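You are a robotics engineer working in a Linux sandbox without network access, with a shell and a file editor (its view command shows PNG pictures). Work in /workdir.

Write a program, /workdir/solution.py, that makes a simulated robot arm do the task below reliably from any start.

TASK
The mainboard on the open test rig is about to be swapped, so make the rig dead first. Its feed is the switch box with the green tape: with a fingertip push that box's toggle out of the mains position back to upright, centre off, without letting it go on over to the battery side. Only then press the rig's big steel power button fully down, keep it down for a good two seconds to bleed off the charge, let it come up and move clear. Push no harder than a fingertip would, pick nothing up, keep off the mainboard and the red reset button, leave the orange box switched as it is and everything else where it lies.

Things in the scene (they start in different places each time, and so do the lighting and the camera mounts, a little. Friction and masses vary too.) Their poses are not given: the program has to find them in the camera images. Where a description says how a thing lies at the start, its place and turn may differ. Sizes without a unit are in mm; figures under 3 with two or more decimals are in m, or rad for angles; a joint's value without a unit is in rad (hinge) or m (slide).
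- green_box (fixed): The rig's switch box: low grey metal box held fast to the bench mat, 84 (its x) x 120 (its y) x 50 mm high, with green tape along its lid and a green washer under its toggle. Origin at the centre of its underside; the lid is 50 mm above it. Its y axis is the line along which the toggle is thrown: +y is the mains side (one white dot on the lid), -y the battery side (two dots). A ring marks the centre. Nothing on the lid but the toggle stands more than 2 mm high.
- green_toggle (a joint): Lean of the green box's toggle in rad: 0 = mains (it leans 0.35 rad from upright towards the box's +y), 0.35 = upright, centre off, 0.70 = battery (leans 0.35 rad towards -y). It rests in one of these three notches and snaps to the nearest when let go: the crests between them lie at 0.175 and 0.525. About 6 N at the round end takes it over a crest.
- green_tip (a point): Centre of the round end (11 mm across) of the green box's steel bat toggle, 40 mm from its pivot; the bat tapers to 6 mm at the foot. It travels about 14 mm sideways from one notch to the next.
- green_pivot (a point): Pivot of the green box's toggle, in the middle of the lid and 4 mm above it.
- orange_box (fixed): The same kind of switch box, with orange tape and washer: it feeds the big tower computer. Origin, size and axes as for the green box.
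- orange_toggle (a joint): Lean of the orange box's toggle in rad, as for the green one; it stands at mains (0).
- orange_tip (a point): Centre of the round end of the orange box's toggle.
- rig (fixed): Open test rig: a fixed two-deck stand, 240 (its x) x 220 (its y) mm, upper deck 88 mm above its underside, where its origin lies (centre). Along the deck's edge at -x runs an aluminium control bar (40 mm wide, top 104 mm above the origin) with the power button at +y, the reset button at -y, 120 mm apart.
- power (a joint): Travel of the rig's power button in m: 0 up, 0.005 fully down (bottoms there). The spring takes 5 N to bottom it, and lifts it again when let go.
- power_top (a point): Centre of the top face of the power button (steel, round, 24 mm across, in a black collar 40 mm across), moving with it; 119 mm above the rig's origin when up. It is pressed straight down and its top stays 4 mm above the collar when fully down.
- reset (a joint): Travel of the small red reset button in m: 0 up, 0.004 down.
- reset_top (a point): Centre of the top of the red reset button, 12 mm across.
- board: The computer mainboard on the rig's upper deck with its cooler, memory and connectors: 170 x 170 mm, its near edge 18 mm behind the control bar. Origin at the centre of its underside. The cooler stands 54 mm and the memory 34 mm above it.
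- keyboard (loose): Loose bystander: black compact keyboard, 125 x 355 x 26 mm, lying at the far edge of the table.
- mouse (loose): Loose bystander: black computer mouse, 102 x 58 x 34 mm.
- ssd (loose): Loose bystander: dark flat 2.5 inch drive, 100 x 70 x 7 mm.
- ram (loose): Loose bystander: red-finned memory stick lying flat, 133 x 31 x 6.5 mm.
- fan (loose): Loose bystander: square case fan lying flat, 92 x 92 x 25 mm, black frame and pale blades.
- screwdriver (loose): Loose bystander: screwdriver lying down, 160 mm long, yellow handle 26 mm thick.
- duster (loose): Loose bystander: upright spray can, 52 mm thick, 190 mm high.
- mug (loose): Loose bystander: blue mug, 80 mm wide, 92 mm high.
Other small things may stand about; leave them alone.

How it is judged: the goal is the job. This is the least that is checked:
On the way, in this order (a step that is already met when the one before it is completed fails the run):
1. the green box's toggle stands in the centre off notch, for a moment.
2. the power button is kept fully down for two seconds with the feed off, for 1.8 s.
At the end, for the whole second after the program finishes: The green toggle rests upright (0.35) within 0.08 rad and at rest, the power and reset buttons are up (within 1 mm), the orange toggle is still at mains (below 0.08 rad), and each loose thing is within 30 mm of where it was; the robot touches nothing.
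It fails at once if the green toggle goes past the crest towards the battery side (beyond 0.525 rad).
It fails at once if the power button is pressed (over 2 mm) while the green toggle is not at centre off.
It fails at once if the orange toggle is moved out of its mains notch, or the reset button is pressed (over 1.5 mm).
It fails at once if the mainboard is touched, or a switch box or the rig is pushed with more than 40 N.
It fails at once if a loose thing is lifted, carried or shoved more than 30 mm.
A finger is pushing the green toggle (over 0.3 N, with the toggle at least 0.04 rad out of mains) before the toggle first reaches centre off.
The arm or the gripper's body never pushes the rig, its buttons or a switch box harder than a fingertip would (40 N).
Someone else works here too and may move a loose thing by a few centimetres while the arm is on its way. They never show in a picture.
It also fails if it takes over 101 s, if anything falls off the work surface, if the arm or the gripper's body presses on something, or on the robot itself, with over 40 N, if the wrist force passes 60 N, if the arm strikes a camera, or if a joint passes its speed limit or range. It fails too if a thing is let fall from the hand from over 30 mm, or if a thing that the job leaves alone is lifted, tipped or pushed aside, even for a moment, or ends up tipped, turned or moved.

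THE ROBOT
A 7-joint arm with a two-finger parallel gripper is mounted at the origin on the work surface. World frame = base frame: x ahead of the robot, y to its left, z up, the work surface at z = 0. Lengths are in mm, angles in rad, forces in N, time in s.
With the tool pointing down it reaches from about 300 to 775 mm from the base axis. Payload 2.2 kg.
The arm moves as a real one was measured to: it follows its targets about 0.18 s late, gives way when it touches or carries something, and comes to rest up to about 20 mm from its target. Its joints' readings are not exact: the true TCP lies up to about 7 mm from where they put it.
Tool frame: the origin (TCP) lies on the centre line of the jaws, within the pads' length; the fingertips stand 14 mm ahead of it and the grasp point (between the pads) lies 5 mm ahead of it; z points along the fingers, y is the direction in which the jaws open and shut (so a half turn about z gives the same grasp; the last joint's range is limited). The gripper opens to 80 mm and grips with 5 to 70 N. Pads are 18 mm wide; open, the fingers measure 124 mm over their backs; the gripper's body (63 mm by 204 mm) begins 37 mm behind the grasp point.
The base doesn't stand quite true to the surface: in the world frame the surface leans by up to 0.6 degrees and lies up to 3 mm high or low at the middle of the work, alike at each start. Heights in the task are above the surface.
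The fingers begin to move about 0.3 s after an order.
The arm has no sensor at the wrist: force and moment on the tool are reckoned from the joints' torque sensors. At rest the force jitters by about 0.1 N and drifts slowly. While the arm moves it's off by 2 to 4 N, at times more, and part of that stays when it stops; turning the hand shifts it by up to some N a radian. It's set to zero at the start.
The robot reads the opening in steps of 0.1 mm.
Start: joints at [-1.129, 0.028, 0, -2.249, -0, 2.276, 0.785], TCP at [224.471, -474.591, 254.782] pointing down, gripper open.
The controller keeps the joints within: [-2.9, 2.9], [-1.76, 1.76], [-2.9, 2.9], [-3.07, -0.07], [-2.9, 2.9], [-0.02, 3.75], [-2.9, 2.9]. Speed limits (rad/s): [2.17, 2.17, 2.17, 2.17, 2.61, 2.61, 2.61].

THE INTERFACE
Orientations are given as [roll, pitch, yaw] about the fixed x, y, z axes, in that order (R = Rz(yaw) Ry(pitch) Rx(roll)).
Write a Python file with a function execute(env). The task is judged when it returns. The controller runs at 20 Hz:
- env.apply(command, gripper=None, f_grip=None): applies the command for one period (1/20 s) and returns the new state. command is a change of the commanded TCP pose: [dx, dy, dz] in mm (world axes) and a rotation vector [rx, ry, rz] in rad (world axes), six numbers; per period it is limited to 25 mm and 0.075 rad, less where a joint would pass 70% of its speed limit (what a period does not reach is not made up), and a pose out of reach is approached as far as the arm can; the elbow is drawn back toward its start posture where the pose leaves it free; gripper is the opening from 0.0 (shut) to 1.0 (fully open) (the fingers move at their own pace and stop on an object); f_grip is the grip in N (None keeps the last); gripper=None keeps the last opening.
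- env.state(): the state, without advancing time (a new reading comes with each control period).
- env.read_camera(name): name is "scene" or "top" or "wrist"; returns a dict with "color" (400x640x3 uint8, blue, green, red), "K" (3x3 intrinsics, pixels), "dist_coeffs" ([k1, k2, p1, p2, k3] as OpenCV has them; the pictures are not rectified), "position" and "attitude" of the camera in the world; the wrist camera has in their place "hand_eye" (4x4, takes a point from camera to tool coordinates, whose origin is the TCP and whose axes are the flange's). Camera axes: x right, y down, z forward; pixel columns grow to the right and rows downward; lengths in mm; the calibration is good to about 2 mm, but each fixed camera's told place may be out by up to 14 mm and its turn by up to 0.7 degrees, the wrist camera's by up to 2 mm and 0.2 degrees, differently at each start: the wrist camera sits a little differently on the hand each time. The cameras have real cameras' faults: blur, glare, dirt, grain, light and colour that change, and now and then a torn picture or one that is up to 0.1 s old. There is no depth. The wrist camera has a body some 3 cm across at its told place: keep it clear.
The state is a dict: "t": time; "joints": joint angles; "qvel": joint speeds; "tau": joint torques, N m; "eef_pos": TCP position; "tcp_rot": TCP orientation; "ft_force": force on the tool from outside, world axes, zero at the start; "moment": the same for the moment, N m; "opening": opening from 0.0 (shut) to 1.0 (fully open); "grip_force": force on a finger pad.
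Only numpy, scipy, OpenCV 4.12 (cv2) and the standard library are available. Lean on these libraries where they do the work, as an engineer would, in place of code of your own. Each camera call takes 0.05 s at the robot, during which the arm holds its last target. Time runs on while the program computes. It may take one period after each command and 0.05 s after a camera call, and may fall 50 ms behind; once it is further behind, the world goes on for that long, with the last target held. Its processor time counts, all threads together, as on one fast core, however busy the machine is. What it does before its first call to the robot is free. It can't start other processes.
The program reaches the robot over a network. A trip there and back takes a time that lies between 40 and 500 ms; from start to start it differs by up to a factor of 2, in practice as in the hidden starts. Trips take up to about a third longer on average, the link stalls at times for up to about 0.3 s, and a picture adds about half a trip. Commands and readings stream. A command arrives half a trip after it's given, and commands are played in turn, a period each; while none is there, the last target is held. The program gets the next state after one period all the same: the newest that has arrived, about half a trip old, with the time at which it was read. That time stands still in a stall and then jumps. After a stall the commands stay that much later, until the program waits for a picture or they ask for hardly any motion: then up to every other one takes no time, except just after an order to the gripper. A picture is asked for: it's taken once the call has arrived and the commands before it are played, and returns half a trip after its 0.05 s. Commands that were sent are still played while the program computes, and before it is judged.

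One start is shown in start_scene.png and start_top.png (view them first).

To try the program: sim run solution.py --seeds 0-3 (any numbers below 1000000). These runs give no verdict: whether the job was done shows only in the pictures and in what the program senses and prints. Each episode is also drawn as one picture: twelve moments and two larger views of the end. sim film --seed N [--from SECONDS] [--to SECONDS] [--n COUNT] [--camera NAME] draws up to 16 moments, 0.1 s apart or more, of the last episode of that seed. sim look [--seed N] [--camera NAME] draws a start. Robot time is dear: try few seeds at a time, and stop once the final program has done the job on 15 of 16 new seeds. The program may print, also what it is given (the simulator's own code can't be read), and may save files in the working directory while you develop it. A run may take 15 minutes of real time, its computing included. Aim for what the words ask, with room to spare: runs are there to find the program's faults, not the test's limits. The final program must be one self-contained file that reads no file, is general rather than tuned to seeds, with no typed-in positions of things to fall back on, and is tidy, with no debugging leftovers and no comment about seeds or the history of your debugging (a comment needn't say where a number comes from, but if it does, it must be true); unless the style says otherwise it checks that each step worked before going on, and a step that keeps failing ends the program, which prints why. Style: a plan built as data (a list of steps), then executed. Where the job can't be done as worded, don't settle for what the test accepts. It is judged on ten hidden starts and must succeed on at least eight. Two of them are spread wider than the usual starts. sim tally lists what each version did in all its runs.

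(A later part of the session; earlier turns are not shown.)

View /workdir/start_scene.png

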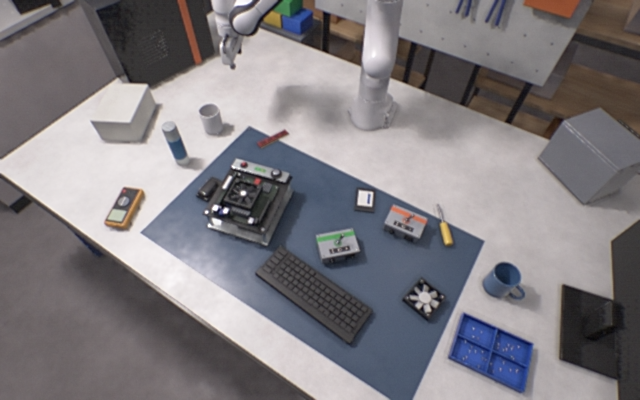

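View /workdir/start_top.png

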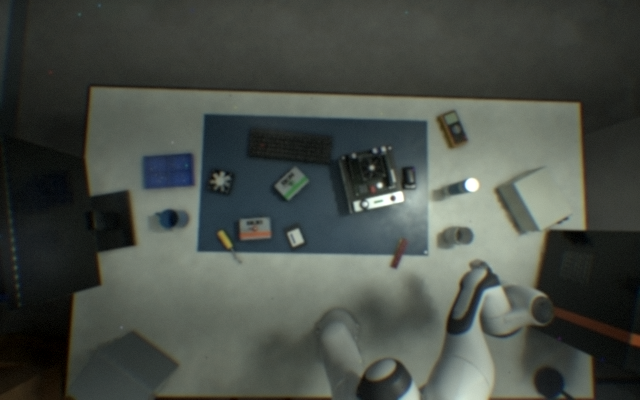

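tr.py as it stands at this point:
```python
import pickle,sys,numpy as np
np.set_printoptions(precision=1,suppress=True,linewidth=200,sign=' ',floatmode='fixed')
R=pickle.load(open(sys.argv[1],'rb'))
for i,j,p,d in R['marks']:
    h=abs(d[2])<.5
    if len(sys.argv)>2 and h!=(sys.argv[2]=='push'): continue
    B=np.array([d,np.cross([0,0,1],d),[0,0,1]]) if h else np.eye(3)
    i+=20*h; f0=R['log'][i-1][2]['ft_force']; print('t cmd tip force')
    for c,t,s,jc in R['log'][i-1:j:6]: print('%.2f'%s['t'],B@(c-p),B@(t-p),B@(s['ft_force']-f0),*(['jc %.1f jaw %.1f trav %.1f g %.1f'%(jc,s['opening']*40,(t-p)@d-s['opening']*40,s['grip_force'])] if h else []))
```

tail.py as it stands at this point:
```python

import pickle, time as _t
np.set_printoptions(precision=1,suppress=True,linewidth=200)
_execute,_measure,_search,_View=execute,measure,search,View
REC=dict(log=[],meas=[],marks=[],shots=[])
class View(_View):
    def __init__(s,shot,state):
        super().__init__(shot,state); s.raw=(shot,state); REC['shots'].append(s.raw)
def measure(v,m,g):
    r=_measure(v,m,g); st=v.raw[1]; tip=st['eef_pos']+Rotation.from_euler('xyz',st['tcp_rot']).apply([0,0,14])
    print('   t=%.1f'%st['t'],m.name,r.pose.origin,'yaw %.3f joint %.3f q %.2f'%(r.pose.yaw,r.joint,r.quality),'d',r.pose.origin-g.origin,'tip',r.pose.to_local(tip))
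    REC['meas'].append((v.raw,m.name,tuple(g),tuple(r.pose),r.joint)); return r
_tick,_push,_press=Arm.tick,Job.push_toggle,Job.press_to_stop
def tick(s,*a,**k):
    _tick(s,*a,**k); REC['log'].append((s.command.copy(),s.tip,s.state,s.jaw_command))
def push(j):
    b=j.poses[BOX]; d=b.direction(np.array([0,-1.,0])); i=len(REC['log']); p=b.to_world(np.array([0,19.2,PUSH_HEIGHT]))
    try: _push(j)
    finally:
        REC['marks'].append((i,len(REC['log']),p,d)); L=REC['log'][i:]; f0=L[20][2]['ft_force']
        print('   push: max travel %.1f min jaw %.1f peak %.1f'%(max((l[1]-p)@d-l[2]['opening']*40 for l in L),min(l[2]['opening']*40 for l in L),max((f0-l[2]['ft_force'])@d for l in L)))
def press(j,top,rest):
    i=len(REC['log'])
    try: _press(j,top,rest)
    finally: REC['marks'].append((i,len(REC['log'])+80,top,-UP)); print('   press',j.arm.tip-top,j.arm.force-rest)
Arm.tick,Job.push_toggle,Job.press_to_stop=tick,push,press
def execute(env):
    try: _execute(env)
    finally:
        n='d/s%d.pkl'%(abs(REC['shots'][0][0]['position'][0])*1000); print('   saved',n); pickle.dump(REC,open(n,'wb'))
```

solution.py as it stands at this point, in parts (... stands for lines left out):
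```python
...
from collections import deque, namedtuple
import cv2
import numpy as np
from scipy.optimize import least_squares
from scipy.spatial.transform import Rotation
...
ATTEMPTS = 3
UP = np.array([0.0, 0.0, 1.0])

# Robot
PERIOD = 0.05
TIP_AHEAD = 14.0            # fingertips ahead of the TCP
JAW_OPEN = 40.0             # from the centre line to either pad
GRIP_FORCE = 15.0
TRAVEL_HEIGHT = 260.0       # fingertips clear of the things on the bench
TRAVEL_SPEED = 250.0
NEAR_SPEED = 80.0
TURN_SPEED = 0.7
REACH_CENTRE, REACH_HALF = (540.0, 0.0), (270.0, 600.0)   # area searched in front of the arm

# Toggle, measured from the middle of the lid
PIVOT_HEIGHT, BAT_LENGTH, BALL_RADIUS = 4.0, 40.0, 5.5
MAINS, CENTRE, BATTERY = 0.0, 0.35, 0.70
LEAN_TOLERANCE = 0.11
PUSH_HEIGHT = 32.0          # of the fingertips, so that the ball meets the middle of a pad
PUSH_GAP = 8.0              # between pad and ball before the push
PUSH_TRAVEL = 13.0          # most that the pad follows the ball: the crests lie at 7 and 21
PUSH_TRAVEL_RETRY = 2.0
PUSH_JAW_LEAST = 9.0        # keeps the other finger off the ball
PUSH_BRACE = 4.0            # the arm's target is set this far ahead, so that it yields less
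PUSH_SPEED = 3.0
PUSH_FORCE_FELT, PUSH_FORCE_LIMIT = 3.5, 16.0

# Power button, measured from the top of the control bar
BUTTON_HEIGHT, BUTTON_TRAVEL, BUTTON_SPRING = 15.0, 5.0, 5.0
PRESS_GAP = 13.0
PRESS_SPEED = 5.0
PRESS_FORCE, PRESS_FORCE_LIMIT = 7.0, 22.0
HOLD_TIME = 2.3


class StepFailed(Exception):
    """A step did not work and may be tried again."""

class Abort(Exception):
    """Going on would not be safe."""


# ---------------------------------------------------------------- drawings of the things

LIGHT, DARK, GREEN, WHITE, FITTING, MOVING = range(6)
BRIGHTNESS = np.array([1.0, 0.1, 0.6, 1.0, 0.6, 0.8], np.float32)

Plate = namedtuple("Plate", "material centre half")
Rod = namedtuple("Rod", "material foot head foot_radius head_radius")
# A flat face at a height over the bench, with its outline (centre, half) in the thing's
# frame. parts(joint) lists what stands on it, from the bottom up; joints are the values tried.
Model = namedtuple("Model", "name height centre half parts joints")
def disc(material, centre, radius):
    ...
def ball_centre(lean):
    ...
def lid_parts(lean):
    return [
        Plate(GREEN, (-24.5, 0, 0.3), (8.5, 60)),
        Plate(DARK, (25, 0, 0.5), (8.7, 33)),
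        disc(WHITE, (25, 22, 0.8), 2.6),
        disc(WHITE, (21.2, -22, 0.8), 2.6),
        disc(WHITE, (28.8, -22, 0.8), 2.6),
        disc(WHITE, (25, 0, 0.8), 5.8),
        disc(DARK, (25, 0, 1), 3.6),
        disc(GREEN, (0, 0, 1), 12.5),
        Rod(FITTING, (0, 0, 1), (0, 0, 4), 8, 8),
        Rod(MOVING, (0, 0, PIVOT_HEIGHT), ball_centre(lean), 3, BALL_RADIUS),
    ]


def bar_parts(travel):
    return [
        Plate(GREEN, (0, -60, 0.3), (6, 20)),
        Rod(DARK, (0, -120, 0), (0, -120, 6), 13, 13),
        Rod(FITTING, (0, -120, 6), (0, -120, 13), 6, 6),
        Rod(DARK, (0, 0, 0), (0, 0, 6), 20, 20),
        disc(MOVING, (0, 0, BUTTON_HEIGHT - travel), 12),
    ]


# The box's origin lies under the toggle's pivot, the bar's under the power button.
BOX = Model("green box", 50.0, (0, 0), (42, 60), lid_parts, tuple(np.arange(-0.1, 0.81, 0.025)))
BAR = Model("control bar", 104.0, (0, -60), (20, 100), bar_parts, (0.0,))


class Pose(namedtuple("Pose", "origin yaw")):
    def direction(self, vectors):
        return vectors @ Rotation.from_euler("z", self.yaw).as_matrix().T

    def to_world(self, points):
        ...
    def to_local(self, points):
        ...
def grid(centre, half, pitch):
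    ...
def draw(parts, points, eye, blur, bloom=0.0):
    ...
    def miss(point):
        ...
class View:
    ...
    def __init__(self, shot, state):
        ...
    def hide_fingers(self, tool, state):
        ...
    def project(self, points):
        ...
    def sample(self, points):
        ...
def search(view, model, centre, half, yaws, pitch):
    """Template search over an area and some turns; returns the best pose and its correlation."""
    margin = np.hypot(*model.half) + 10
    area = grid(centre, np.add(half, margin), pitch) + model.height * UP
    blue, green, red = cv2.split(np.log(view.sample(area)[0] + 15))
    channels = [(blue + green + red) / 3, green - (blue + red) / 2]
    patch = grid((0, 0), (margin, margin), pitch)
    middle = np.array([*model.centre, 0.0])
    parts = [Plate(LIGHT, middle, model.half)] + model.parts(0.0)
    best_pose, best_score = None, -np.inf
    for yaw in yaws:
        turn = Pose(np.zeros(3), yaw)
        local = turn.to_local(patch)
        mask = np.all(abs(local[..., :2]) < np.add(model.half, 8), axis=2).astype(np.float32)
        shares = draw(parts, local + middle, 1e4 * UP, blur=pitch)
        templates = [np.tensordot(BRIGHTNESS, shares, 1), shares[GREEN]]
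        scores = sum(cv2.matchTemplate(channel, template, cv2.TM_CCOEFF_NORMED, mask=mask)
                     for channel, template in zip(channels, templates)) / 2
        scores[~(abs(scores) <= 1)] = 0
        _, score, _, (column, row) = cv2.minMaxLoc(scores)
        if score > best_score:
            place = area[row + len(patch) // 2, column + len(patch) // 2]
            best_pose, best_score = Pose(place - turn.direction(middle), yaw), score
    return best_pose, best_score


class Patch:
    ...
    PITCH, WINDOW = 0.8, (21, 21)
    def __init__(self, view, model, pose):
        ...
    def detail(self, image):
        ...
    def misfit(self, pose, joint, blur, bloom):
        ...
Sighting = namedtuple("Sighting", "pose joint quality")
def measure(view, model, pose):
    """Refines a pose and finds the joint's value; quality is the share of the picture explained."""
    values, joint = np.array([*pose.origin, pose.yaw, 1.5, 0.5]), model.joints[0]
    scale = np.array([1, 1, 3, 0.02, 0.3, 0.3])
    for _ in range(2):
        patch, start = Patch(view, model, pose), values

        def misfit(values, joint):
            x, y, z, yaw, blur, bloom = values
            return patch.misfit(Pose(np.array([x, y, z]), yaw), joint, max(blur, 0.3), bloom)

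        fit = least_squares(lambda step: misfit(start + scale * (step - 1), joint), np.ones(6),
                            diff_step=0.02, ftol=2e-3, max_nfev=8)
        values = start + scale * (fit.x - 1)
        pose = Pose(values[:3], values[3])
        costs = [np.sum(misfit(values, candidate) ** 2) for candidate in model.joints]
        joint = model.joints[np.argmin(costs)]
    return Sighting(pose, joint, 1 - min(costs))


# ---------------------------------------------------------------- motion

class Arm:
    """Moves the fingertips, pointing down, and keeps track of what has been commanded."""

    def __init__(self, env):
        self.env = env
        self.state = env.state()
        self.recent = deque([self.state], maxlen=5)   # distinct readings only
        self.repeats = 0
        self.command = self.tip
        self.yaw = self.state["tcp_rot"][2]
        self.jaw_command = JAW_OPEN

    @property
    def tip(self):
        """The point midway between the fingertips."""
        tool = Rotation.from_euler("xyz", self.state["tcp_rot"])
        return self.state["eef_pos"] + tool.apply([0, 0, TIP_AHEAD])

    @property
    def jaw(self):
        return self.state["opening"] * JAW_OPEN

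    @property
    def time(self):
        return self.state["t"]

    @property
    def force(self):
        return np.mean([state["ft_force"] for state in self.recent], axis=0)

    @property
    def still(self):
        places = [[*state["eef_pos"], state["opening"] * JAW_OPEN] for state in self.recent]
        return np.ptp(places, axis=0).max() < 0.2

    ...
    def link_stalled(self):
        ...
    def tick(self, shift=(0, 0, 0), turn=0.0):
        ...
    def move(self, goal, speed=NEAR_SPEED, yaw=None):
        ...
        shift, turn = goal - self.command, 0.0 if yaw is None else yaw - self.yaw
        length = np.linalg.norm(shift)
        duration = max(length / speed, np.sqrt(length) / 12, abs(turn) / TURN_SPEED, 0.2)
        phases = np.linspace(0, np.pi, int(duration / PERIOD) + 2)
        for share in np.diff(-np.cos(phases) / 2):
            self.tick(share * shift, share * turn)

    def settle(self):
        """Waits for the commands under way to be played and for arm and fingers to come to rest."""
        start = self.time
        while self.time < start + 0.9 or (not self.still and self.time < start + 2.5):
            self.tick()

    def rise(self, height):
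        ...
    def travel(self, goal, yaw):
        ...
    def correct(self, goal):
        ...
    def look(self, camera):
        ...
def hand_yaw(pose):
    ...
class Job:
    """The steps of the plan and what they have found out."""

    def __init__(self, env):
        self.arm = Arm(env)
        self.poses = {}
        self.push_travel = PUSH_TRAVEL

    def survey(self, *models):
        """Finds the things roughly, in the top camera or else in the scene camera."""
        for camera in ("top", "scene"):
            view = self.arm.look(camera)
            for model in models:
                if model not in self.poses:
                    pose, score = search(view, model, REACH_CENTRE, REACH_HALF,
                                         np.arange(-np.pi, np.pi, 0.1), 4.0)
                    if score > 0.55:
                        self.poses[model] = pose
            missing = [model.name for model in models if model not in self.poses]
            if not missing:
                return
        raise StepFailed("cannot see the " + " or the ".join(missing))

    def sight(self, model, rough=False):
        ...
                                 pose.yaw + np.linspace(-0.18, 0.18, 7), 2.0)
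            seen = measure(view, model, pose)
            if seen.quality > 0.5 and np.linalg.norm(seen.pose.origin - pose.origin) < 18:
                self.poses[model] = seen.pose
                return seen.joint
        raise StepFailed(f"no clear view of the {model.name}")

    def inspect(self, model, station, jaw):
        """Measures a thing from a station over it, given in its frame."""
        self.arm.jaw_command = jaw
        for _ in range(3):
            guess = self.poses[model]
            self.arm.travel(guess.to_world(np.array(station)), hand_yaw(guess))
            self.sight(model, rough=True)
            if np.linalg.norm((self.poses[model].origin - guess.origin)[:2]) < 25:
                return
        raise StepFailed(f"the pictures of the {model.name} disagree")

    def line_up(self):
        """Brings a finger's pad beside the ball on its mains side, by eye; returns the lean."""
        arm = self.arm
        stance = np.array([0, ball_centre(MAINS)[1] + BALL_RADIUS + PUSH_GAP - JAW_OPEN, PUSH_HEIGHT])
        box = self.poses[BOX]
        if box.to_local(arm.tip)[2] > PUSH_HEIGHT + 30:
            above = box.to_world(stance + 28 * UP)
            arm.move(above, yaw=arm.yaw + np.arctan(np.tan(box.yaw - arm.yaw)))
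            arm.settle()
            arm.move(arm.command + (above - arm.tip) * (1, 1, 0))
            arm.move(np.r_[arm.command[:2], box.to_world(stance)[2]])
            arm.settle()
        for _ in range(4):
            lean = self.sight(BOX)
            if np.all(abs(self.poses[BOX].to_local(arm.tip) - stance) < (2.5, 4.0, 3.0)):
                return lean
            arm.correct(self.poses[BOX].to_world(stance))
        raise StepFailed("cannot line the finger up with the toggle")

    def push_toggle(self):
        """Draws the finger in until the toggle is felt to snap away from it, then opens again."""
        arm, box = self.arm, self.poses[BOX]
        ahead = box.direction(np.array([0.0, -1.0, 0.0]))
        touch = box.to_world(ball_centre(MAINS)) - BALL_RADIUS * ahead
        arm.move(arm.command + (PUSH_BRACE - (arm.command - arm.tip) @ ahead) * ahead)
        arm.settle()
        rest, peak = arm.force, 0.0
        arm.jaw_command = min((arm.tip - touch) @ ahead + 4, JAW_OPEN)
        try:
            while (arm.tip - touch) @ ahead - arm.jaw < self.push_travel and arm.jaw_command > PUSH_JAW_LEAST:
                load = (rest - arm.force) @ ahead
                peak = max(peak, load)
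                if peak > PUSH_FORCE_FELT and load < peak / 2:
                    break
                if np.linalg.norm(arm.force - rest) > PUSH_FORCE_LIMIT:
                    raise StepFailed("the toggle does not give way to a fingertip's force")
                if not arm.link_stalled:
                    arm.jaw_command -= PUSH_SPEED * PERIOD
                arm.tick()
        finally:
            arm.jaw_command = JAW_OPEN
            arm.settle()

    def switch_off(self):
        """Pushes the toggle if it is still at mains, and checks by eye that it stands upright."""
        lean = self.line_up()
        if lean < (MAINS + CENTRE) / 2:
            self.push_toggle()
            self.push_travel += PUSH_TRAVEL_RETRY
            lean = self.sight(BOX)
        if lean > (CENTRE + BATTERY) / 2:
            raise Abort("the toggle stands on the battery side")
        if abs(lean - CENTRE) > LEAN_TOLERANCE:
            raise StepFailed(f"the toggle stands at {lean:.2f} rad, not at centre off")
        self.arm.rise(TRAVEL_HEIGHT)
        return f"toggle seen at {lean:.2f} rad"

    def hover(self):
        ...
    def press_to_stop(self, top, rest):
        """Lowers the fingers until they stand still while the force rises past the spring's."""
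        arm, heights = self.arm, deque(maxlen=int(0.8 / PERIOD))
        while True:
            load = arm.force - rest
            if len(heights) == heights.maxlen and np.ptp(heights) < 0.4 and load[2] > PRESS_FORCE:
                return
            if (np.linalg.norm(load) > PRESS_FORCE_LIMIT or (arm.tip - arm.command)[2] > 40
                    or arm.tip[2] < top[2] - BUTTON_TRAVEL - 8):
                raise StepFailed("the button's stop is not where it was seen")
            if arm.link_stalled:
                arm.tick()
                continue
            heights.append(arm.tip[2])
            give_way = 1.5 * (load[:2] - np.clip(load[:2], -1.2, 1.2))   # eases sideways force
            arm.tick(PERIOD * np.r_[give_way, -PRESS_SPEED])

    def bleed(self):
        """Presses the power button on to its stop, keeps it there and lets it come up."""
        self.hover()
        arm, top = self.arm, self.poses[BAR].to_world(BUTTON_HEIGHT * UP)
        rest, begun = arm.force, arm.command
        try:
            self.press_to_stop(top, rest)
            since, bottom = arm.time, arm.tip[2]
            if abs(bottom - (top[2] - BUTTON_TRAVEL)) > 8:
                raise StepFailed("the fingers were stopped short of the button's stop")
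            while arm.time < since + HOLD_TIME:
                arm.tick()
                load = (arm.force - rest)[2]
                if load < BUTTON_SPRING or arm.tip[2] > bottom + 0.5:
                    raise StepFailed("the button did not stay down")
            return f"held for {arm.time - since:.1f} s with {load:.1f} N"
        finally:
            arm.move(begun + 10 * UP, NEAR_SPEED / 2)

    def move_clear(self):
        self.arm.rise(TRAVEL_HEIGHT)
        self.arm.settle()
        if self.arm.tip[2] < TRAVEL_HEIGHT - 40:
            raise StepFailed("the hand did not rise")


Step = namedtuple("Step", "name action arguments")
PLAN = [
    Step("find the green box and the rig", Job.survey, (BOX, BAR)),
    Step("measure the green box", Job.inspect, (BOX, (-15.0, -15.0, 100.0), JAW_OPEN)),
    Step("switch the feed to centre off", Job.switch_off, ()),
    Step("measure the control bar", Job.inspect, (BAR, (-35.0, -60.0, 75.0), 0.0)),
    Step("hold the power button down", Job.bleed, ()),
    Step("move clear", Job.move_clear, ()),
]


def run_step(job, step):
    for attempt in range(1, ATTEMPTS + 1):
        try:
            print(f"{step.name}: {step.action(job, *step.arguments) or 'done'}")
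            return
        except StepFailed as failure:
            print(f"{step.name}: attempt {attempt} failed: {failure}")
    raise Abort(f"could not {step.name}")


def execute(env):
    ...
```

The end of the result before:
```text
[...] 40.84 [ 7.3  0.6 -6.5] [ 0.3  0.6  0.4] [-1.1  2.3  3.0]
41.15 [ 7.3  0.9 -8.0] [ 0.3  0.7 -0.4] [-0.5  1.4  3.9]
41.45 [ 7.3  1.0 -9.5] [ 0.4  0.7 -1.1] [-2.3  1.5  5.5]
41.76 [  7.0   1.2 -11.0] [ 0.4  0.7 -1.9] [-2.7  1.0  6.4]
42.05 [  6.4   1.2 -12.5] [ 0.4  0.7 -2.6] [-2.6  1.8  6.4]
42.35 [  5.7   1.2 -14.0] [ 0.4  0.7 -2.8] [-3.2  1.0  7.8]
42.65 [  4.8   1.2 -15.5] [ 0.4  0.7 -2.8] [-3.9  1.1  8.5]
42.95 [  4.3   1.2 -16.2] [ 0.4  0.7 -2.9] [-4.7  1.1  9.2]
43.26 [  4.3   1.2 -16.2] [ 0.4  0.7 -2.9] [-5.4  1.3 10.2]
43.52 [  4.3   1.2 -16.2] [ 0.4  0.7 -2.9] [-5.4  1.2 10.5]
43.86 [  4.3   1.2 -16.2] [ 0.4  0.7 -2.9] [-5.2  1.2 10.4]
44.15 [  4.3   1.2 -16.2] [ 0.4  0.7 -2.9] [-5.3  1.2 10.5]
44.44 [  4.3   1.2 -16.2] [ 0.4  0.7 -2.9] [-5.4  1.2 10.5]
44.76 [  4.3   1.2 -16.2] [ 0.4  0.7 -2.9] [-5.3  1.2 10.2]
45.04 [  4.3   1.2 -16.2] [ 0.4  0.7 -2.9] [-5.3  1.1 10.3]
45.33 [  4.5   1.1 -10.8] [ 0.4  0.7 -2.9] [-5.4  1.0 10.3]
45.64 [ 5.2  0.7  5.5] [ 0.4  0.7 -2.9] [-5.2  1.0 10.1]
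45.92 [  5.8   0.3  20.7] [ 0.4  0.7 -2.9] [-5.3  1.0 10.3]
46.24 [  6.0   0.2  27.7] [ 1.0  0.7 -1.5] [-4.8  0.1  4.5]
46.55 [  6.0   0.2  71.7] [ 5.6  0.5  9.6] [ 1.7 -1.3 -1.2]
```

```bash
cd /workdir; cat > t2.py <<'E'
import pickle,glob,numpy as np,cv2
from solution import *
np.set_printoptions(precision=2,suppress=True,linewidth=200)
R=pickle.load(open('d/s408029.pkl','rb')); i,j,_,_=R['marks'][0]
print(np.array([l[2]['grip_force'] for l in R['log'][i+50:j]]))
for k in (0,3):
  raw,n,_,p,_=R['meas'][k]; p=Pose(*p); v=View(*raw); m=BAR if k else BOX
  for dy in (0,np.pi):
    q,s=search(v,m,p.to_world(np.array([*m.centre,0]))[:2],(50,50),p.yaw+dy+np.linspace(-.18,.18,7),2.); print(n,dy,s,measure(v,m,q))
cv2.imwrite('m.png',np.vstack([np.hstack([m[0][0]['color'] for m in R['meas'][a:a+2]]) for a in (0,2)]))
D=pickle.load(open('d/cams.pkl','rb'))
for i in range(40):
    c=dict(D['top']); c['color']=cv2.imread(f'top/{i}.png'); o=[]
    for m in (BOX,BAR):
        v=View(c,None); Y=np.arange(-np.pi,np.pi,.1)
        p,s=search(v,m,REACH_CENTRE,REACH_HALF,Y,4.); mid=p.to_world(np.array([*m.centre,0]))
        _,f=search(v,m,mid[:2],(30,30),p.yaw+np.pi+np.linspace(-.1,.1,5),4.)
        u=v.project(mid[None])[0].astype(int); k=np.zeros((400,640),'u1'); cv2.circle(k,tuple(u),24,1,-1)
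        v.image=cv2.inpaint(v.image.astype('u1'),k,3,cv2.INPAINT_TELEA).astype('f4')
        _,e=search(v,m,REACH_CENTRE,REACH_HALF,Y,4.); o+=[s,f,e]
    print(i,np.array(o))
E
OPENBLAS_NUM_THREADS=1 python3 t2.py
```

View /workdir/m.png

```text
[0.   0.   0.   0.   0.   0.   0.   0.   0.   0.   0.   0.   0.   0.   0.   0.   0.28 0.25 0.21 0.25 0.37 0.34 0.39 0.42 0.54 0.58 0.58 0.64 0.71 0.66 0.7  0.83 0.84 0.84 0.88 0.94 1.04 1.04 1.08
 1.11 1.18 1.22 1.15 1.18 1.29 1.32 1.29 1.36 1.38 1.41 1.49 1.59 1.62 1.66 1.69 1.67 1.71 1.74 1.72 1.79 1.84 1.86 1.89 1.95 1.94 1.97 2.12 2.08 2.19 2.1  2.17 2.19 2.2  2.24 2.27 2.42 2.33 2.36
 2.39 2.55 2.49 2.52 2.54 2.57 2.69 2.64 2.62 2.65 2.72 2.82 2.84 2.87 2.76 2.82 2.84 2.95 2.96 2.97 2.84 2.84 2.88 2.88 2.88 2.87 2.95 2.91 2.76 2.73 2.69 2.65 2.73 2.68 2.61 2.42 2.34 2.38 2.21
 2.09 2.04 1.84 1.82 1.54 1.19 0.44 0.   0.   0.   0.   0.55 0.35 0.49 0.71 0.75 0.82 0.92 1.01 1.09 1.36 1.46 1.56 0.99 0.   0.   0.   0.   0.   0.   0.   0.   0.   0.   0.   0.   0.   0.   0.
 0.  ]
green box 0 0.7959030866622925 Sighting(pose=Pose(origin=array([545.73, 442.54,  55.49]), yaw=np.float64(0.15657338954676953)), joint=np.float64(-2.7755575615628914e-17), quality=np.float64(0.7893630995918705))
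green box 3.141592653589793 0.4560992419719696 Sighting(pose=Pose(origin=array([498.08, 433.16,  57.83]), yaw=np.float64(3.301091523615746)), joint=np.float64(0.1749999999999999), quality=np.float64(0.27725032969668173))
control bar 0 0.7323184013366699 Sighting(pose=Pose(origin=array([489.26, -47.98, 106.01]), yaw=np.float64(0.3412185862439008)), joint=0.0, quality=np.float64(0.7827935298427043))
control bar 3.141592653589793 0.6792479157447815 Sighting(pose=Pose(origin=array([ 530.87, -158.68,  107.65]), yaw=np.float64(3.5146630152719194)), joint=0.0, quality=np.float64(0.3741162923956195))
0 [0.85 0.38 0.61 0.72 0.68 0.43]
1 [0.89 0.3  0.59 0.79 0.73 0.43]
2 [0.89 0.46 0.57 0.73 0.69 0.43]
3 [0.88 0.26 0.62 0.81 0.76 0.44]
4 [0.85 0.22 0.59 0.8  0.73 0.56]
5 [0.89 0.5  0.56 0.75 0.69 0.44]
6 [0.89 0.36 0.55 0.73 0.66 0.44]
7 [0.9  0.29 0.63 0.8  0.74 0.55]
8 [0.86 0.37 0.57 0.65 0.61 0.54]
9 [0.9  0.3  0.58 0.83 0.76 0.45]
10 [0.89 0.39 0.57 0.76 0.7  0.46]
11 [0.88 0.28 0.56 0.64 0.63 0.44]
12 [0.89 0.25 0.59 0.71 0.63 0.42]
13 [0.86 0.48 0.58 0.79 0.73 0.42]
14 [0.87 0.45 0.62 0.74 0.67 0.51]
15 [0.9  0.25 0.57 0.82 0.74 0.43]
16 [0.92 0.3  0.55 0.49 0.43 0.48]
17 [0.89 0.44 0.58 0.78 0.73 0.43]
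18 [0.91 0.51 0.55 0.79 0.75 0.45]
19 [0.91 0.45 0.56 0.7  0.64 0.45]
20 [0.9  0.23 0.57 0.77 0.76 0.42]
21 [0.86 0.47 0.6  0.84 0.78 0.5 ]
22 [0.86 0.36 0.55 0.78 0.74 0.46]
23 [0.9  0.28 0.62 0.8  0.75 0.53]
24 [0.87 0.44 0.6  0.77 0.7  0.41]
25 [0.9  0.47 0.59 0.78 0.73 0.51]
26 [0.9  0.48 0.57 0.74 0.72 0.44]
27 [0.89 0.35 0.62 0.77 0.74 0.47]
28 [0.88 0.36 0.58 0.78 0.74 0.45]
29 [0.88 0.26 0.59 0.8  0.77 0.46]
30 [0.9  0.37 0.56 0.69 0.6  0.47]
31 [0.9  0.43 0.58 0.79 0.72 0.45]
32 [0.87 0.4  0.46 0.8  0.73 0.45]
33 [0.88 0.35 0.55 0.79 0.72 0.51]
34 [0.9  0.47 0.58 0.81 0.76 0.54]
35 [0.91 0.41 0.56 0.74 0.67 0.53]
36 [0.86 0.43 0.61 0.72 0.67 0.44]
37 [0.88 0.5  0.57 0.76 0.72 0.44]
38 [0.89 0.31 0.6  0.82 0.75 0.5 ]
39 [0.88 0.24 0.55 0.6  0.53 0.46]
/workdir/solution.py:217: RuntimeWarning: invalid value encountered in add
  scores = sum(cv2.matchTemplate(channel, template, cv2.TM_CCOEFF_NORMED, mask=mask)
```

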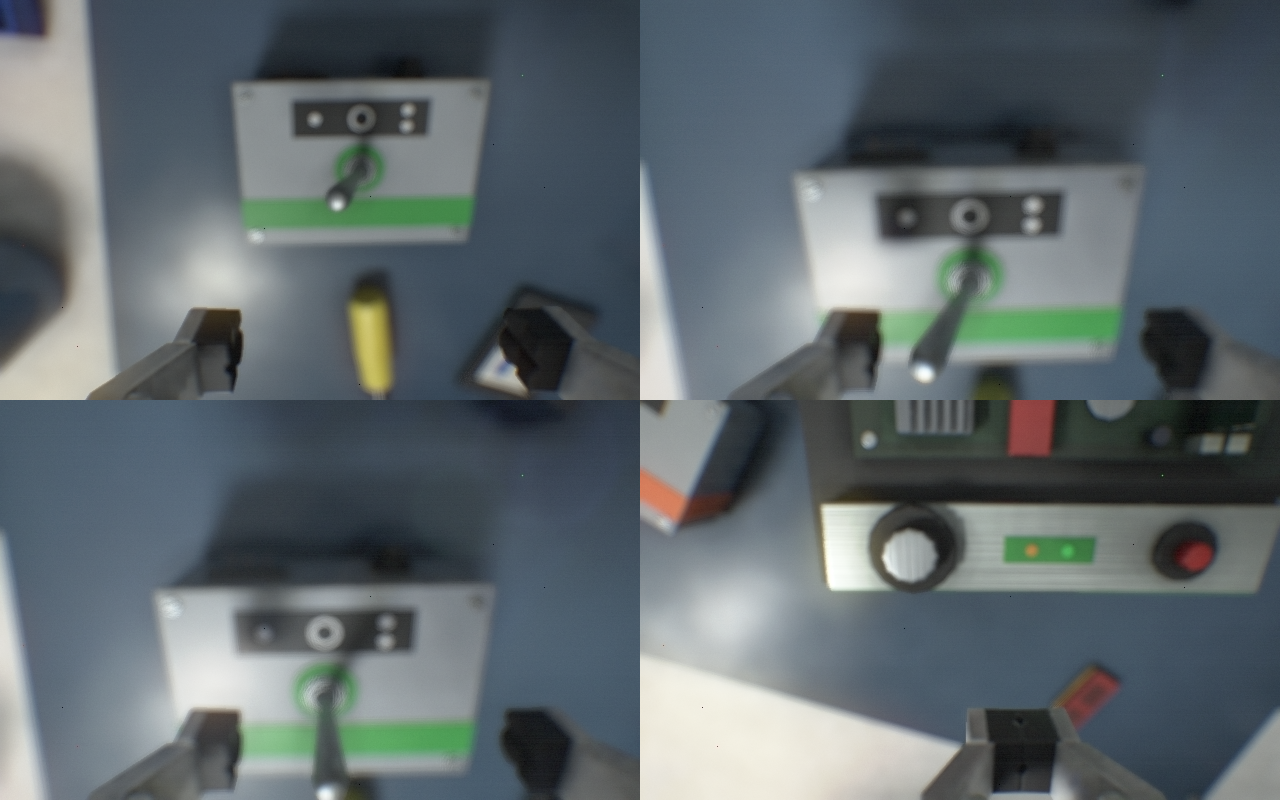

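```bash
cd /workdir; cp solution.py v2.py; python3 - <<'E'
s=open('solution.py').read()
def rep(a,b):
    global s
    assert s.count(a)==1,a
    s=s.replace(a,b)
def between(a,b,new):
    global s
    i=s.index(a); j=s.index(b,i) if b else len(s); s=s[:i]+new+s[j:]
between('PUSH_GAP =','# Power button','''PUSH_GAP = 7.0              # between pad and ball before the push
PUSH_RUN_UP = 7.0           # further gap while the hand comes down
PUSH_TRAVEL = 13.0          # most that the pad follows the ball: the crests lie at 7 and 21
PUSH_TRAVEL_RETRY = 2.0
PUSH_JAW_LEAST = 9.0        # keeps the other finger off the ball
PUSH_SPEED, PUSH_SPEED_AT_CREST = 4.0, 1.2
PUSH_FORCE_FELT, PUSH_FORCE_LIMIT = 3.0, 16.0

''')
between('LIGHT, DARK,','Plate =','''LIGHT, DARK, GREEN, WHITE, RED, STEEL, MOVING = range(7)
BRIGHTNESS = np.array([1.0, 0.1, 0.6, 1.0, 0.3, 0.6, 0.8], np.float32)
GREENNESS = np.array([0.0, 0.0, 1.0, 0.0, -1.0, 0.0, 0.0], np.float32)

''')
rep('Rod(FITTING, (0, 0, 1)','Rod(STEEL, (0, 0, 1)'); rep('Rod(FITTING, (0, -120','Rod(RED, (0, -120')
between('        templates = [','        _, score, _,','''        matches = [cv2.matchTemplate(channel, np.tensordot(tones, shares, 1), cv2.TM_CCOEFF_NORMED, mask=mask)
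                   for channel, tones in zip(channels, (BRIGHTNESS, GREENNESS))]
        scores = np.mean([np.where(abs(match) <= 1, match, 0) for match in matches], axis=0)
''')
between('    def survey(','    def inspect(','''    def survey(self, model, most_turn):
        """Finds a thing roughly in the top camera and, if in doubt, in the scene camera too."""
        finds = []
        for camera in ("top", "scene"):
            finds.append(search(self.arm.look(camera), model, REACH_CENTRE, REACH_HALF,
                                np.arange(-most_turn, most_turn, 0.1), 4.0))
            self.poses[model], score = max(finds, key=lambda find: find[1])
            if score > SCORE_SURE:
                break
        if score < SCORE_LEAST:
            raise StepFailed(f"cannot see the {model.name}")
        return f"match {score:.2f}"

    def sight(self, model, rough=False):
        """Measures a thing with the wrist camera from where the hand is; returns its joint.

        A thing that is only roughly known is first searched for, both ways round.
        """
        for _ in range(2):
            view, known = self.arm.look("wrist"), self.poses[model]
            guesses = [known]
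            if rough:
                middle = known.to_world(np.array([*model.centre, 0.0]))[:2]
                yaws = known.yaw + np.linspace(-0.18, 0.18, 7)
                guesses = [search(view, model, middle, (50, 50), yaws + turn, 2.0)[0] for turn in (0, np.pi)]
            seen = max((measure(view, model, guess) for guess in guesses), key=lambda fit: fit.quality)
            if seen.quality > QUALITY_LEAST and abs(seen.pose.origin[2] - model.height) < 18:
                self.poses[model] = seen.pose
                return seen.joint
        raise StepFailed(f"no clear view of the {model.name}")

''')
rep('''# Toggle, measured''','''# Vision
SCORE_SURE, SCORE_LEAST = 0.68, 0.5
QUALITY_LEAST = 0.45

# Toggle, measured''')
between('    def inspect(','    def switch_off(','''    def inspect(self, model, station, jaw):
        """Measures a thing from a station over it, given in its frame."""
        self.arm.jaw_command = jaw
        for _ in range(3):
            guess = self.poses[model]
            self.arm.travel(guess.to_world(station), hand_yaw(guess))
            self.sight(model, rough=True)
            if np.linalg.norm((self.poses[model].origin - guess.origin)[:2]) < 25:
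                return
        raise StepFailed(f"the pictures of the {model.name} disagree")

    def line_up(self):
        """Brings a finger's pad beside the ball on its mains side, by eye; returns the lean."""
        arm, box = self.arm, self.poses[BOX]
        stance = np.array([0, ball_centre(MAINS)[1] + BALL_RADIUS + PUSH_GAP - JAW_OPEN, PUSH_HEIGHT])
        if box.to_local(arm.tip)[2] > PUSH_HEIGHT + 30:
            landing = box.to_world(stance + (0, PUSH_RUN_UP, 0))
            arm.move(landing + 30 * UP, yaw=arm.yaw + np.arctan(np.tan(box.yaw - arm.yaw)))
            arm.settle()
            arm.move(arm.command + (landing - arm.tip) * (1, 1, 0))
            arm.move(np.r_[arm.command[:2], landing[2]])
            arm.settle()
        for _ in range(5):
            lean = self.sight(BOX)
            if np.all(abs(self.poses[BOX].to_local(arm.tip) - stance) < (2.5, 4.0, 3.0)):
                return lean
            arm.correct(self.poses[BOX].to_world(stance))
        raise StepFailed("cannot line the finger up with the toggle")

    def push_toggle(self):
        """Draws the finger in until the toggle is felt to snap away from it, then opens again."""
        arm, box = self.arm, self.poses[BOX]
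        ahead = box.direction(np.array([0.0, -1.0, 0.0]))
        touch = box.to_world(ball_centre(MAINS)) - BALL_RADIUS * ahead
        rest, peak = arm.force, 0.0
        try:
            while (arm.tip - touch) @ ahead - arm.jaw < self.push_travel:
                peak = max(peak, arm.finger_load)
                share = arm.finger_load / peak if peak > PUSH_FORCE_FELT else 1.0
                if share < 0.5:
                    break
                if (max(peak, np.linalg.norm(arm.force - rest)) > PUSH_FORCE_LIMIT
                        or (arm.command - arm.tip) @ ahead > 35):
                    raise StepFailed("the toggle does not give way to a fingertip's force")
                advance = PERIOD * (PUSH_SPEED if share > 0.95 else PUSH_SPEED_AT_CREST)
                if arm.link_stalled:
                    arm.tick()
                elif arm.jaw_command > PUSH_JAW_LEAST:
                    arm.jaw_command -= advance
                    arm.tick()
                else:
                    arm.tick(advance * ahead)
        finally:
            arm.jaw_command = JAW_OPEN
            arm.settle(GRIPPER_DELAY)

''')
rep('GRIP_FORCE = 15.0\n','GRIP_FORCE = 15.0\nGRIPPER_DELAY = 0.3\n')
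rep('def settle(self):','def settle(self, delay=0.0):'); rep('        start = self.time\n','        start = self.time + delay\n')
rep('''    @property
    def still(''','''    @property
    def finger_load(self):
        """Force on a finger that pushes alone; the reading shares it between both pads."""
        return 2 * np.mean([state["grip_force"] for state in self.recent][-3:])

    @property
    def still(''')
between('    def bleed(','    def move_clear(','''    def hold(self, rest):
        """Whether the fingers stay put for the hold time, pressing harder than the spring."""
        arm = self.arm
        since, bottom = arm.time, arm.tip[2]
        while arm.time < since + HOLD_TIME:
            arm.tick()
            if (arm.force - rest)[2] < BUTTON_SPRING or abs(arm.tip[2] - bottom) > 0.6:
                return False
        return True

    def bleed(self):
        """Presses the power button on to its stop, keeps it there and lets go."""
        self.hover()
        arm, top = self.arm, self.poses[BAR].to_world(BUTTON_HEIGHT * UP)
        rest, begun = arm.force, arm.command
        try:
            for _ in range(3):
                self.press_to_stop(top, rest)
                if arm.tip[2] > top[2] - BUTTON_TRAVEL + HEIGHT_TOLERANCE:
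                    raise StepFailed("the fingers were stopped short of the button's stop")
                if self.hold(rest):
                    return f"held for {HOLD_TIME} s with {(arm.force - rest)[2]:.1f} N"
            raise StepFailed("the button did not stay down")
        finally:
            arm.move(begun + 10 * UP, NEAR_SPEED / 2)

    def check_released(self, station):
        bar = self.poses[BAR]
        self.arm.travel(bar.to_world(station), self.arm.yaw)
        if self.sight(BAR) > BUTTON_TRAVEL / 2:
            raise StepFailed("the power button is still down")

''')
rep('BUTTON_TRAVEL - 8)','BUTTON_TRAVEL - HEIGHT_TOLERANCE)'); rep('PRESS_GAP = 13.0\n','HEIGHT_TOLERANCE = 8.0      # between where the stop is seen and where it is felt\nPRESS_GAP = 13.0\n')
rep('bar_parts, (0.0,))','bar_parts, (0.0, BUTTON_TRAVEL))')
between('Step = namedtuple','def run_step','''# Where the fingertips stand, in a thing's frame, for the wrist camera to see all of it.
OVER_BOX = np.array([-10.0, -15.0, 100.0])
OVER_BAR = np.array([-30.0, -75.0, 80.0])

Step = namedtuple("Step", "name action arguments")
PLAN = [
    Step("find the green box", Job.survey, (BOX, np.pi)),
    Step("find the control bar", Job.survey, (BAR, np.pi / 2)),
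    Step("measure the green box", Job.inspect, (BOX, OVER_BOX, JAW_OPEN)),
    Step("switch the feed to centre off", Job.switch_off, ()),
    Step("measure the control bar", Job.inspect, (BAR, OVER_BAR, 0.0)),
    Step("hold the power button down", Job.bleed, ()),
    Step("see the button back up", Job.check_released, (OVER_BAR,)),
    Step("move clear", Job.move_clear, ()),
]


''')
open('solution.py','w').write(s)
t=open('tail.py').read()
t=t.replace("f0=L[20][2]","f0=L[0][2]").replace("max((f0-l[2]['ft_force'])@d for l in L)","max(2*l[2]['grip_force'] for l in L)")
t=t.replace("def press(j,","""        g=np.array([2*l[2]['grip_force'] for l in L]); tv=np.array([(l[1]-p)@d-l[2]['opening']*40 for l in L]); k=g.argmax(); z=k+np.argmax(g[k:]<g[k]/2); z+=np.argmin(g[z:z+8]); c=np.argmax(g>.6)
        print('   contact %.1f reach past contact %.1f second load %.1f lateral %.1f..%.1f'%(tv[c],tv.max()-tv[c],g[z:].max(),b.to_local(L[c][1])[0],b.to_local(L[-1][1])[0]))
def press(j,""")
t=t.replace("    print('   t=%.1f'","    if r.quality>.4: print('   t=%.1f'")
open('tail.py','w').write(t)
E
sed -i 's/i+=20\*h; //' tr.py
mkdir -p sc; for s in 8 9 11 16 18 20 30 32 37 39; do f=$(sim look --seed $s --camera scene | awk '{print $2}'); cp $f sc/$s.png; done
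OPENBLAS_NUM_THREADS=1 python3 - <<'E'
import pickle
from solution import *
np.set_printoptions(precision=0,suppress=True)
D=pickle.load(open('d/cams.pkl','rb'))
for i in (8,9,11,16,18,20,30,32,37,39):
  o=[]
  for m,t in ((BOX,np.pi),(BAR,np.pi/2)):
    for n,d in (('top','top'),('scene','sc')):
      c=dict(D[n]); c['color']=cv2.imread(f'{d}/{i}.png'); p,s=search(View(c,None),m,REACH_CENTRE,REACH_HALF,np.arange(-t,t,.1),4.); o+=[p.origin[:2],'%.1f %.2f |'%(p.yaw,s)]
  print(i,*o)
R=pickle.load(open('d/s408029.pkl','rb'))
for raw,n,_,p,_ in R['meas']: print(measure(View(*raw),BOX if 'box' in n else BAR,Pose(*p))[1:])
E
```

```text
8 [468.  44.] 0.2 0.86 | [468.  60.] 0.3 0.74 | [ 403. -197.] 0.4 0.73 | [ 426. -188.] 0.5 0.53 |
9 [508. 184.] 1.4 0.90 | [480. 196.] 1.4 0.85 | [ 485. -119.] 0.3 0.86 | [ 457. -119.] 0.3 0.79 |
11 [636.  96.] -0.2 0.88 | [632. 116.] -0.2 0.88 | [ 486. -156.] 0.0 0.66 | [ 488. -144.] -0.1 0.81 |
16 [468.  28.] 0.2 0.92 | [448.  68.] 0.2 0.86 | [ 404. -221.] 0.1 0.62 | [ 396. -189.] 0.1 0.76 |
18 [532. 132.] 0.8 0.91 | [488. 168.] 0.8 0.83 | [ 506. -110.] 0.2 0.86 | [482. -82.] 0.2 0.76 |
20 [480. 144.] 1.8 0.90 | [424. 132.] 1.8 0.74 | [ 494. -104.] 0.5 0.86 | [ 458. -120.] 0.5 0.70 |
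30 [408.  92.] -0.3 0.90 | [416. 108.] -0.3 0.86 | [ 377. -207.] 0.3 0.79 | [ 385. -195.] 0.3 0.63 |
32 [480.  88.] 0.9 0.87 | [420.  96.] 0.9 0.86 | [ 432. -193.] 0.1 0.85 | [ 382. -182.] 0.2 0.65 |
37 [524. 312.] -0.6 0.88 | [528. 340.] -0.6 0.88 | [ 490. -190.] 0.2 0.86 | [ 506. -154.] 0.2 0.78 |
39 [536.  72.] -0.0 0.88 | [532.  72.] -0.0 0.89 | [ 518. -190.] 0.2 0.71 | [ 537. -199.] 0.3 0.70 |
(np.float64(-2.7755575615628914e-17), np.float64(0.7893654627955551))
(np.float64(-2.7755575615628914e-17), np.float64(0.7979317047629967))
(np.float64(0.34999999999999987), np.float64(0.7845372484589055))
(0.0, np.float64(0.7827459860303223))
```

```bash
cd /workdir; cat solution.py tail.py > dev.py; rm d/s*.pkl; sim run dev.py --seeds 8,9,20,31; f=$(ls d/s*.pkl | head -1); python3 tr.py $f push
```

```text
seed 8: ran (54.38 s, 3.7 s of it while the program computed)
  peaks (forces smoothed over 0.04 s; joint_speed as a share of its limit): {'wrist_N': 16.0, 'joint_speed': 0.34}
  printed:
    find the green box: match 0.85
    find the control bar: match 0.75
       t=8.7 green box [462.6  34.9  52. ] yaw 0.229 joint -0.025 q 0.84 d [ 0.6 -1.1  2. ] tip [-14.9 -20.   95.1]
    measure the green box: done
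       t=13.8 green box [462.6  36.5  53.1] yaw 0.232 joint -0.025 q 0.72 d [0.  1.6 1.1] tip [-0.5 -8.6 29.8]
       t=16.0 green box [462.5  36.5  53. ] yaw 0.233 joint -0.025 q 0.73 d [-0.1  0.  -0.2] tip [  1.  -13.8  31.3]
       push: max travel 17.5 min jaw 9.0 peak 10.3
       contact 1.1 reach past contact 16.3 second load 5.6 lateral 0.9..1.0
       t=27.1 green box [462.6  36.7  53.3] yaw 0.230 joint 0.325 q 0.75 d [0.1 0.2 0.3] tip [  0.9 -12.6  32.4]
    switch the feed to centre off: toggle seen at 0.32 rad
       t=32.4 control bar [ 408.9 -215.4  105.2] yaw 0.426 joint 0.000 q 0.79 d [1.8 0.  1.2] tip [-33.6 -79.   74.9]
       t=32.4 control bar [ 459.1 -322.7  100.4] yaw 3.620 joint 0.000 q 0.47 d [ 0.1  3.8 -3.6] tip [ 33.  -41.3  79.8]
    measure the control bar: done
       press [-1.7  3.1 -3.1] [-2.6  0.7  9.3]
    hold the power button down: held for 2.3 s with 14.6 N
       t=50.9 control bar [ 408.9 -215.6  105.4] yaw 0.426 joint 0.000 q 0.80 d [ 0.  -0.1  0.2] tip [-28.  -73.3  76.4]
    see the button back up: done
    move clear: done
       saved d/s443953.pkl
seed 9: ran (50.38 s, 3.64 s of it while the program computed)
  peaks (forces smoothed over 0.04 s; joint_speed as a share of its limit): {'wrist_N': 12.66, 'joint_speed': 0.27}
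  printed:
    find the green box: match 0.89
    find the control bar: match 0.87
       t=10.5 green box [509.8 187.7  53.6] yaw 1.352 joint -0.000 q 0.86 d [-0.2  1.7  3.6] tip [  4.2 -22.3  89.2]
    measure the green box: done
       t=14.9 green box [509.1 189.3  54.5] yaw 1.356 joint 0.125 q 0.84 d [-0.7  1.5  0.9] tip [-2.  -5.8 28. ]
       t=17.0 green box [509.2 189.1  54.3] yaw 1.357 joint 0.150 q 0.84 d [ 0.1 -0.1 -0.2] tip [ -0.9 -11.6  31.9]
       push: max travel 12.1 min jaw 16.5 peak 9.7
       contact -0.1 reach past contact 12.2 second load 0.0 lateral -0.8..-2.0
       t=25.3 green box [509.2 189.1  54.3] yaw 1.357 joint 0.325 q 0.86 d [ 0. -0.  0.] tip [-2.  -9.4 34.5]
    switch the feed to centre off: toggle seen at 0.32 rad
       t=30.5 control bar [ 477.3 -124.7  106.2] yaw 0.350 joint 0.000 q 0.79 d [-1.4  2.5  2.2] tip [-17.9 -69.4  73.7]
       t=30.5 control bar [ 519.7 -233.2  105.3] yaw 3.536 joint 0.000 q 0.43 d [2.3 5.6 1.3] tip [ 18.5 -48.   74.6]
    measure the control bar: done
       press [ 1.   0.7 -3.4] [-1.3  1.2  7.3]
    hold the power button down: held for 2.3 s with 10.3 N
       t=47.0 control bar [ 477.1 -125.1  105.9] yaw 0.352 joint 0.000 q 0.79 d [-0.2 -0.3 -0.3] tip [-28.1 -72.8  76.7]
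    see the button back up: done
    move clear: done
       saved d/s427594.pkl
seed 20: ran (50.98 s, 3.62 s of it while the program computed)
  peaks (forces smoothed over 0.04 s; joint_speed as a share of its limit): {'wrist_N': 15.04, 'joint_speed': 0.26}
  printed:
    find the green box: match 0.92
    find the control bar: match 0.85
       t=10.4 green box [462.1 132.5  53.2] yaw 1.761 joint -0.050 q 0.80 d [-1.9  0.5  3.2] tip [-16.   -6.3  92.9]
    measure the green box: done
       t=14.8 green box [461.8 134.3  53.6] yaw 1.759 joint -0.025 q 0.79 d [-0.3  1.8  0.5] tip [-2.3 -4.1 28.9]
       t=17.1 green box [461.8 134.2  53.8] yaw 1.760 joint -0.000 q 0.82 d [-0.1 -0.1  0.2] tip [ -0.5 -13.4  33.9]
       push: max travel 12.3 min jaw 18.7 peak 10.7
       contact 0.9 reach past contact 11.4 second load 0.0 lateral -0.8..-1.3
       t=25.0 green box [461.6 134.   53.5] yaw 1.756 joint 0.350 q 0.81 d [-0.2 -0.2 -0.3] tip [ -1.1 -12.   35. ]
    switch the feed to centre off: toggle seen at 0.35 rad
       t=30.4 control bar [ 480.3 -118.1  105.5] yaw 0.502 joint 0.000 q 0.81 d [2.6 2.1 1.5] tip [-37.3 -86.9  74.2]
       t=30.4 control bar [ 538.9 -220.7  103.2] yaw 3.688 joint 0.000 q 0.49 d [ 3.7  2.8 -0.8] tip [ 37.8 -32.9  76.4]
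    measure the control bar: done
       press [ 0.6 -0.9 -2.7] [-6.1  0.3 10.2]
    hold the power button down: held for 2.3 s with 14.5 N
       t=47.5 control bar [ 480.4 -118.3  105.8] yaw 0.501 joint 0.000 q 0.80 d [ 0.2 -0.2  0.3] tip [-28.  -73.2  75.9]
    see the button back up: done
    move clear: done
       saved d/s444730.pkl
seed 31: ran (54.3 s, 3.88 s of it while the program computed)
  peaks (forces smoothed over 0.04 s; joint_speed as a share of its limit): {'wrist_N': 17.03, 'joint_speed': 0.4}
  printed:
    find the green box: match 0.89
    find the control bar: match 0.82
       t=10.2 green box [524.4 464.2  55.5] yaw -0.414 joint 0.025 q 0.76 d [ 2.4 -1.8  5.5] tip [-1.1 -6.2 86.7]
    measure the green box: done
       t=15.4 green box [523.  464.9  55.8] yaw -0.404 joint -0.025 q 0.75 d [-1.5  0.7  0.2] tip [ 0.9 -8.3 27. ]
       t=17.4 green box [523.  464.8  55.8] yaw -0.405 joint -0.025 q 0.76 d [ 0. -0.  0.] tip [ 2.6 -8.1 29.4]
       t=19.7 green box [523.2 464.8  56.1] yaw -0.402 joint -0.025 q 0.75 d [0.2 0.  0.3] tip [  0.  -13.3  31.7]
       push: max travel 10.5 min jaw 20.4 peak 5.5
       contact -0.3 reach past contact 10.8 second load 0.0 lateral 0.0..0.7
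       t=27.3 green box [523.  465.1  55.7] yaw -0.406 joint 0.350 q 0.76 d [-0.2  0.3 -0.4] tip [  1.1 -11.9  31.5]
    switch the feed to centre off: toggle seen at 0.35 rad
       t=33.8 control bar [442.1 -73.6 105.4] yaw 0.090 joint 0.000 q 0.78 d [0.3 0.5 1.4] tip [-17.2 -71.5  76.7]
       t=33.8 control bar [ 454.9 -190.8  102. ] yaw 3.285 joint 0.000 q 0.46 d [ 4.8  3.  -2. ] tip [ 16.9 -47.3  80. ]
    measure the control bar: done
       press [ 0.6  1.5 -2.9] [-3.2 -0.5 12.1]
    hold the power button down: held for 2.3 s with 18.4 N
       t=50.8 control bar [442.2 -73.8 105. ] yaw 0.089 joint 0.000 q 0.77 d [ 0.  -0.1 -0.4] tip [-29.8 -72.6  77.9]
    see the button back up: done
    move clear: done
       saved d/s427515.pkl
seed 8 drawn, picture: /workdir/pics/film_11_8.png
seed 9 drawn, picture: /workdir/pics/film_11_9.png
seed 20 drawn, picture: /workdir/pics/film_11_20.png
seed 31 drawn, picture: /workdir/pics/film_11_31.png
4 run
t cmd tip force
19.03 [36.3 -2.3  7.0] [32.5  0.0 -0.3] [ 0.0  0.0  0.0] jc 40.0 jaw 40.0 trav -7.5 g 0.0
20.20 [36.3 -2.3  7.0] [32.5  0.1 -0.3] [ 0.5  0.2  0.0] jc 38.8 jaw 40.0 trav -7.5 g 0.0
20.48 [36.3 -2.3  7.0] [32.5  0.1 -0.3] [ 0.2  0.1  0.1] jc 37.6 jaw 40.0 trav -7.5 g 0.0
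20.79 [36.3 -2.3  7.0] [32.5  0.0 -0.3] [ 0.2  0.1  0.2] jc 36.4 jaw 39.2 trav -6.7 g 0.0
21.09 [36.3 -2.3  7.0] [32.5  0.0 -0.3] [ 0.1  0.1  0.1] jc 35.2 jaw 38.1 trav -5.6 g 0.0
21.39 [36.3 -2.3  7.0] [32.5  0.1 -0.3] [ 0.1 -0.0 -0.1] jc 34.0 jaw 36.9 trav -4.4 g 0.0
21.69 [36.3 -2.3  7.0] [32.5  0.0 -0.3] [ 0.1  0.0 -0.0] jc 32.8 jaw 35.7 trav -3.2 g 0.0
21.96 [36.3 -2.3  7.0] [32.5  0.0 -0.3] [ 0.1 -0.0  0.1] jc 31.6 jaw 34.7 trav -2.2 g 0.0
22.28 [36.3 -2.3  7.0] [32.5  0.0 -0.3] [ 0.1 -0.1  0.1] jc 30.4 jaw 33.4 trav -0.9 g 0.0
22.57 [36.3 -2.3  7.0] [32.1  0.0 -0.2] [-0.5  0.1 -1.0] jc 29.2 jaw 32.3 trav -0.2 g 0.4
22.89 [36.3 -2.3  7.0] [ 31.4   0.0   0.0] [-1.4  1.6 -2.5] jc 28.0 jaw 31.0 trav 0.4 g 1.0
23.18 [36.3 -2.3  7.0] [ 30.8   0.0   0.2] [-2.7  2.2 -3.1] jc 26.8 jaw 29.8 trav 1.0 g 1.5
23.48 [36.3 -2.3  7.0] [ 30.2   0.1   0.4] [-3.1  4.2 -5.5] jc 25.6 jaw 28.6 trav 1.5 g 2.0
23.77 [36.3 -2.3  7.0] [ 29.6   0.1   0.6] [-3.5  2.9 -4.7] jc 24.4 jaw 27.5 trav 2.1 g 2.4
24.10 [36.3 -2.3  7.0] [ 29.0   0.1   0.8] [-5.7  2.7 -3.3] jc 23.2 jaw 26.2 trav 2.8 g 2.6
24.38 [36.3 -2.3  7.0] [ 28.6   0.1   0.9] [-6.6  3.4 -3.2] jc 22.0 jaw 25.1 trav 3.5 g 2.8
24.69 [36.3 -2.3  7.0] [ 28.1   0.1   1.1] [-5.1  2.3 -0.9] jc 20.9 jaw 23.8 trav 4.3 g 2.5
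24.97 [36.3 -2.3  7.0] [ 27.9   0.2   1.3] [-4.4  2.3 -0.6] jc 20.6 jaw 22.7 trav 5.2 g 1.8
25.30 [36.3 -2.3  7.0] [ 28.2   0.4   1.4] [-0.4  1.7  0.2] jc 40.0 jaw 21.4 trav 6.8 g 0.0
25.60 [36.3 -2.3  7.0] [30.9  0.8 -0.9] [ 1.4  1.3 -2.5] jc 40.0 jaw 20.7 trav 10.2 g 0.0
25.90 [36.3 -2.3  7.0] [30.9  0.7 -0.9] [ 1.2  1.3 -2.4] jc 40.0 jaw 21.0 trav 9.9 g 0.0
26.18 [36.3 -2.3  7.0] [30.9  0.7 -0.9] [ 1.4  1.2 -2.2] jc 40.0 jaw 33.6 trav -2.7 g 0.0
26.49 [36.3 -2.3  7.0] [30.9  0.7 -0.9] [ 1.3  1.2 -2.1] jc 40.0 jaw 40.0 trav -9.0 g 0.0
```

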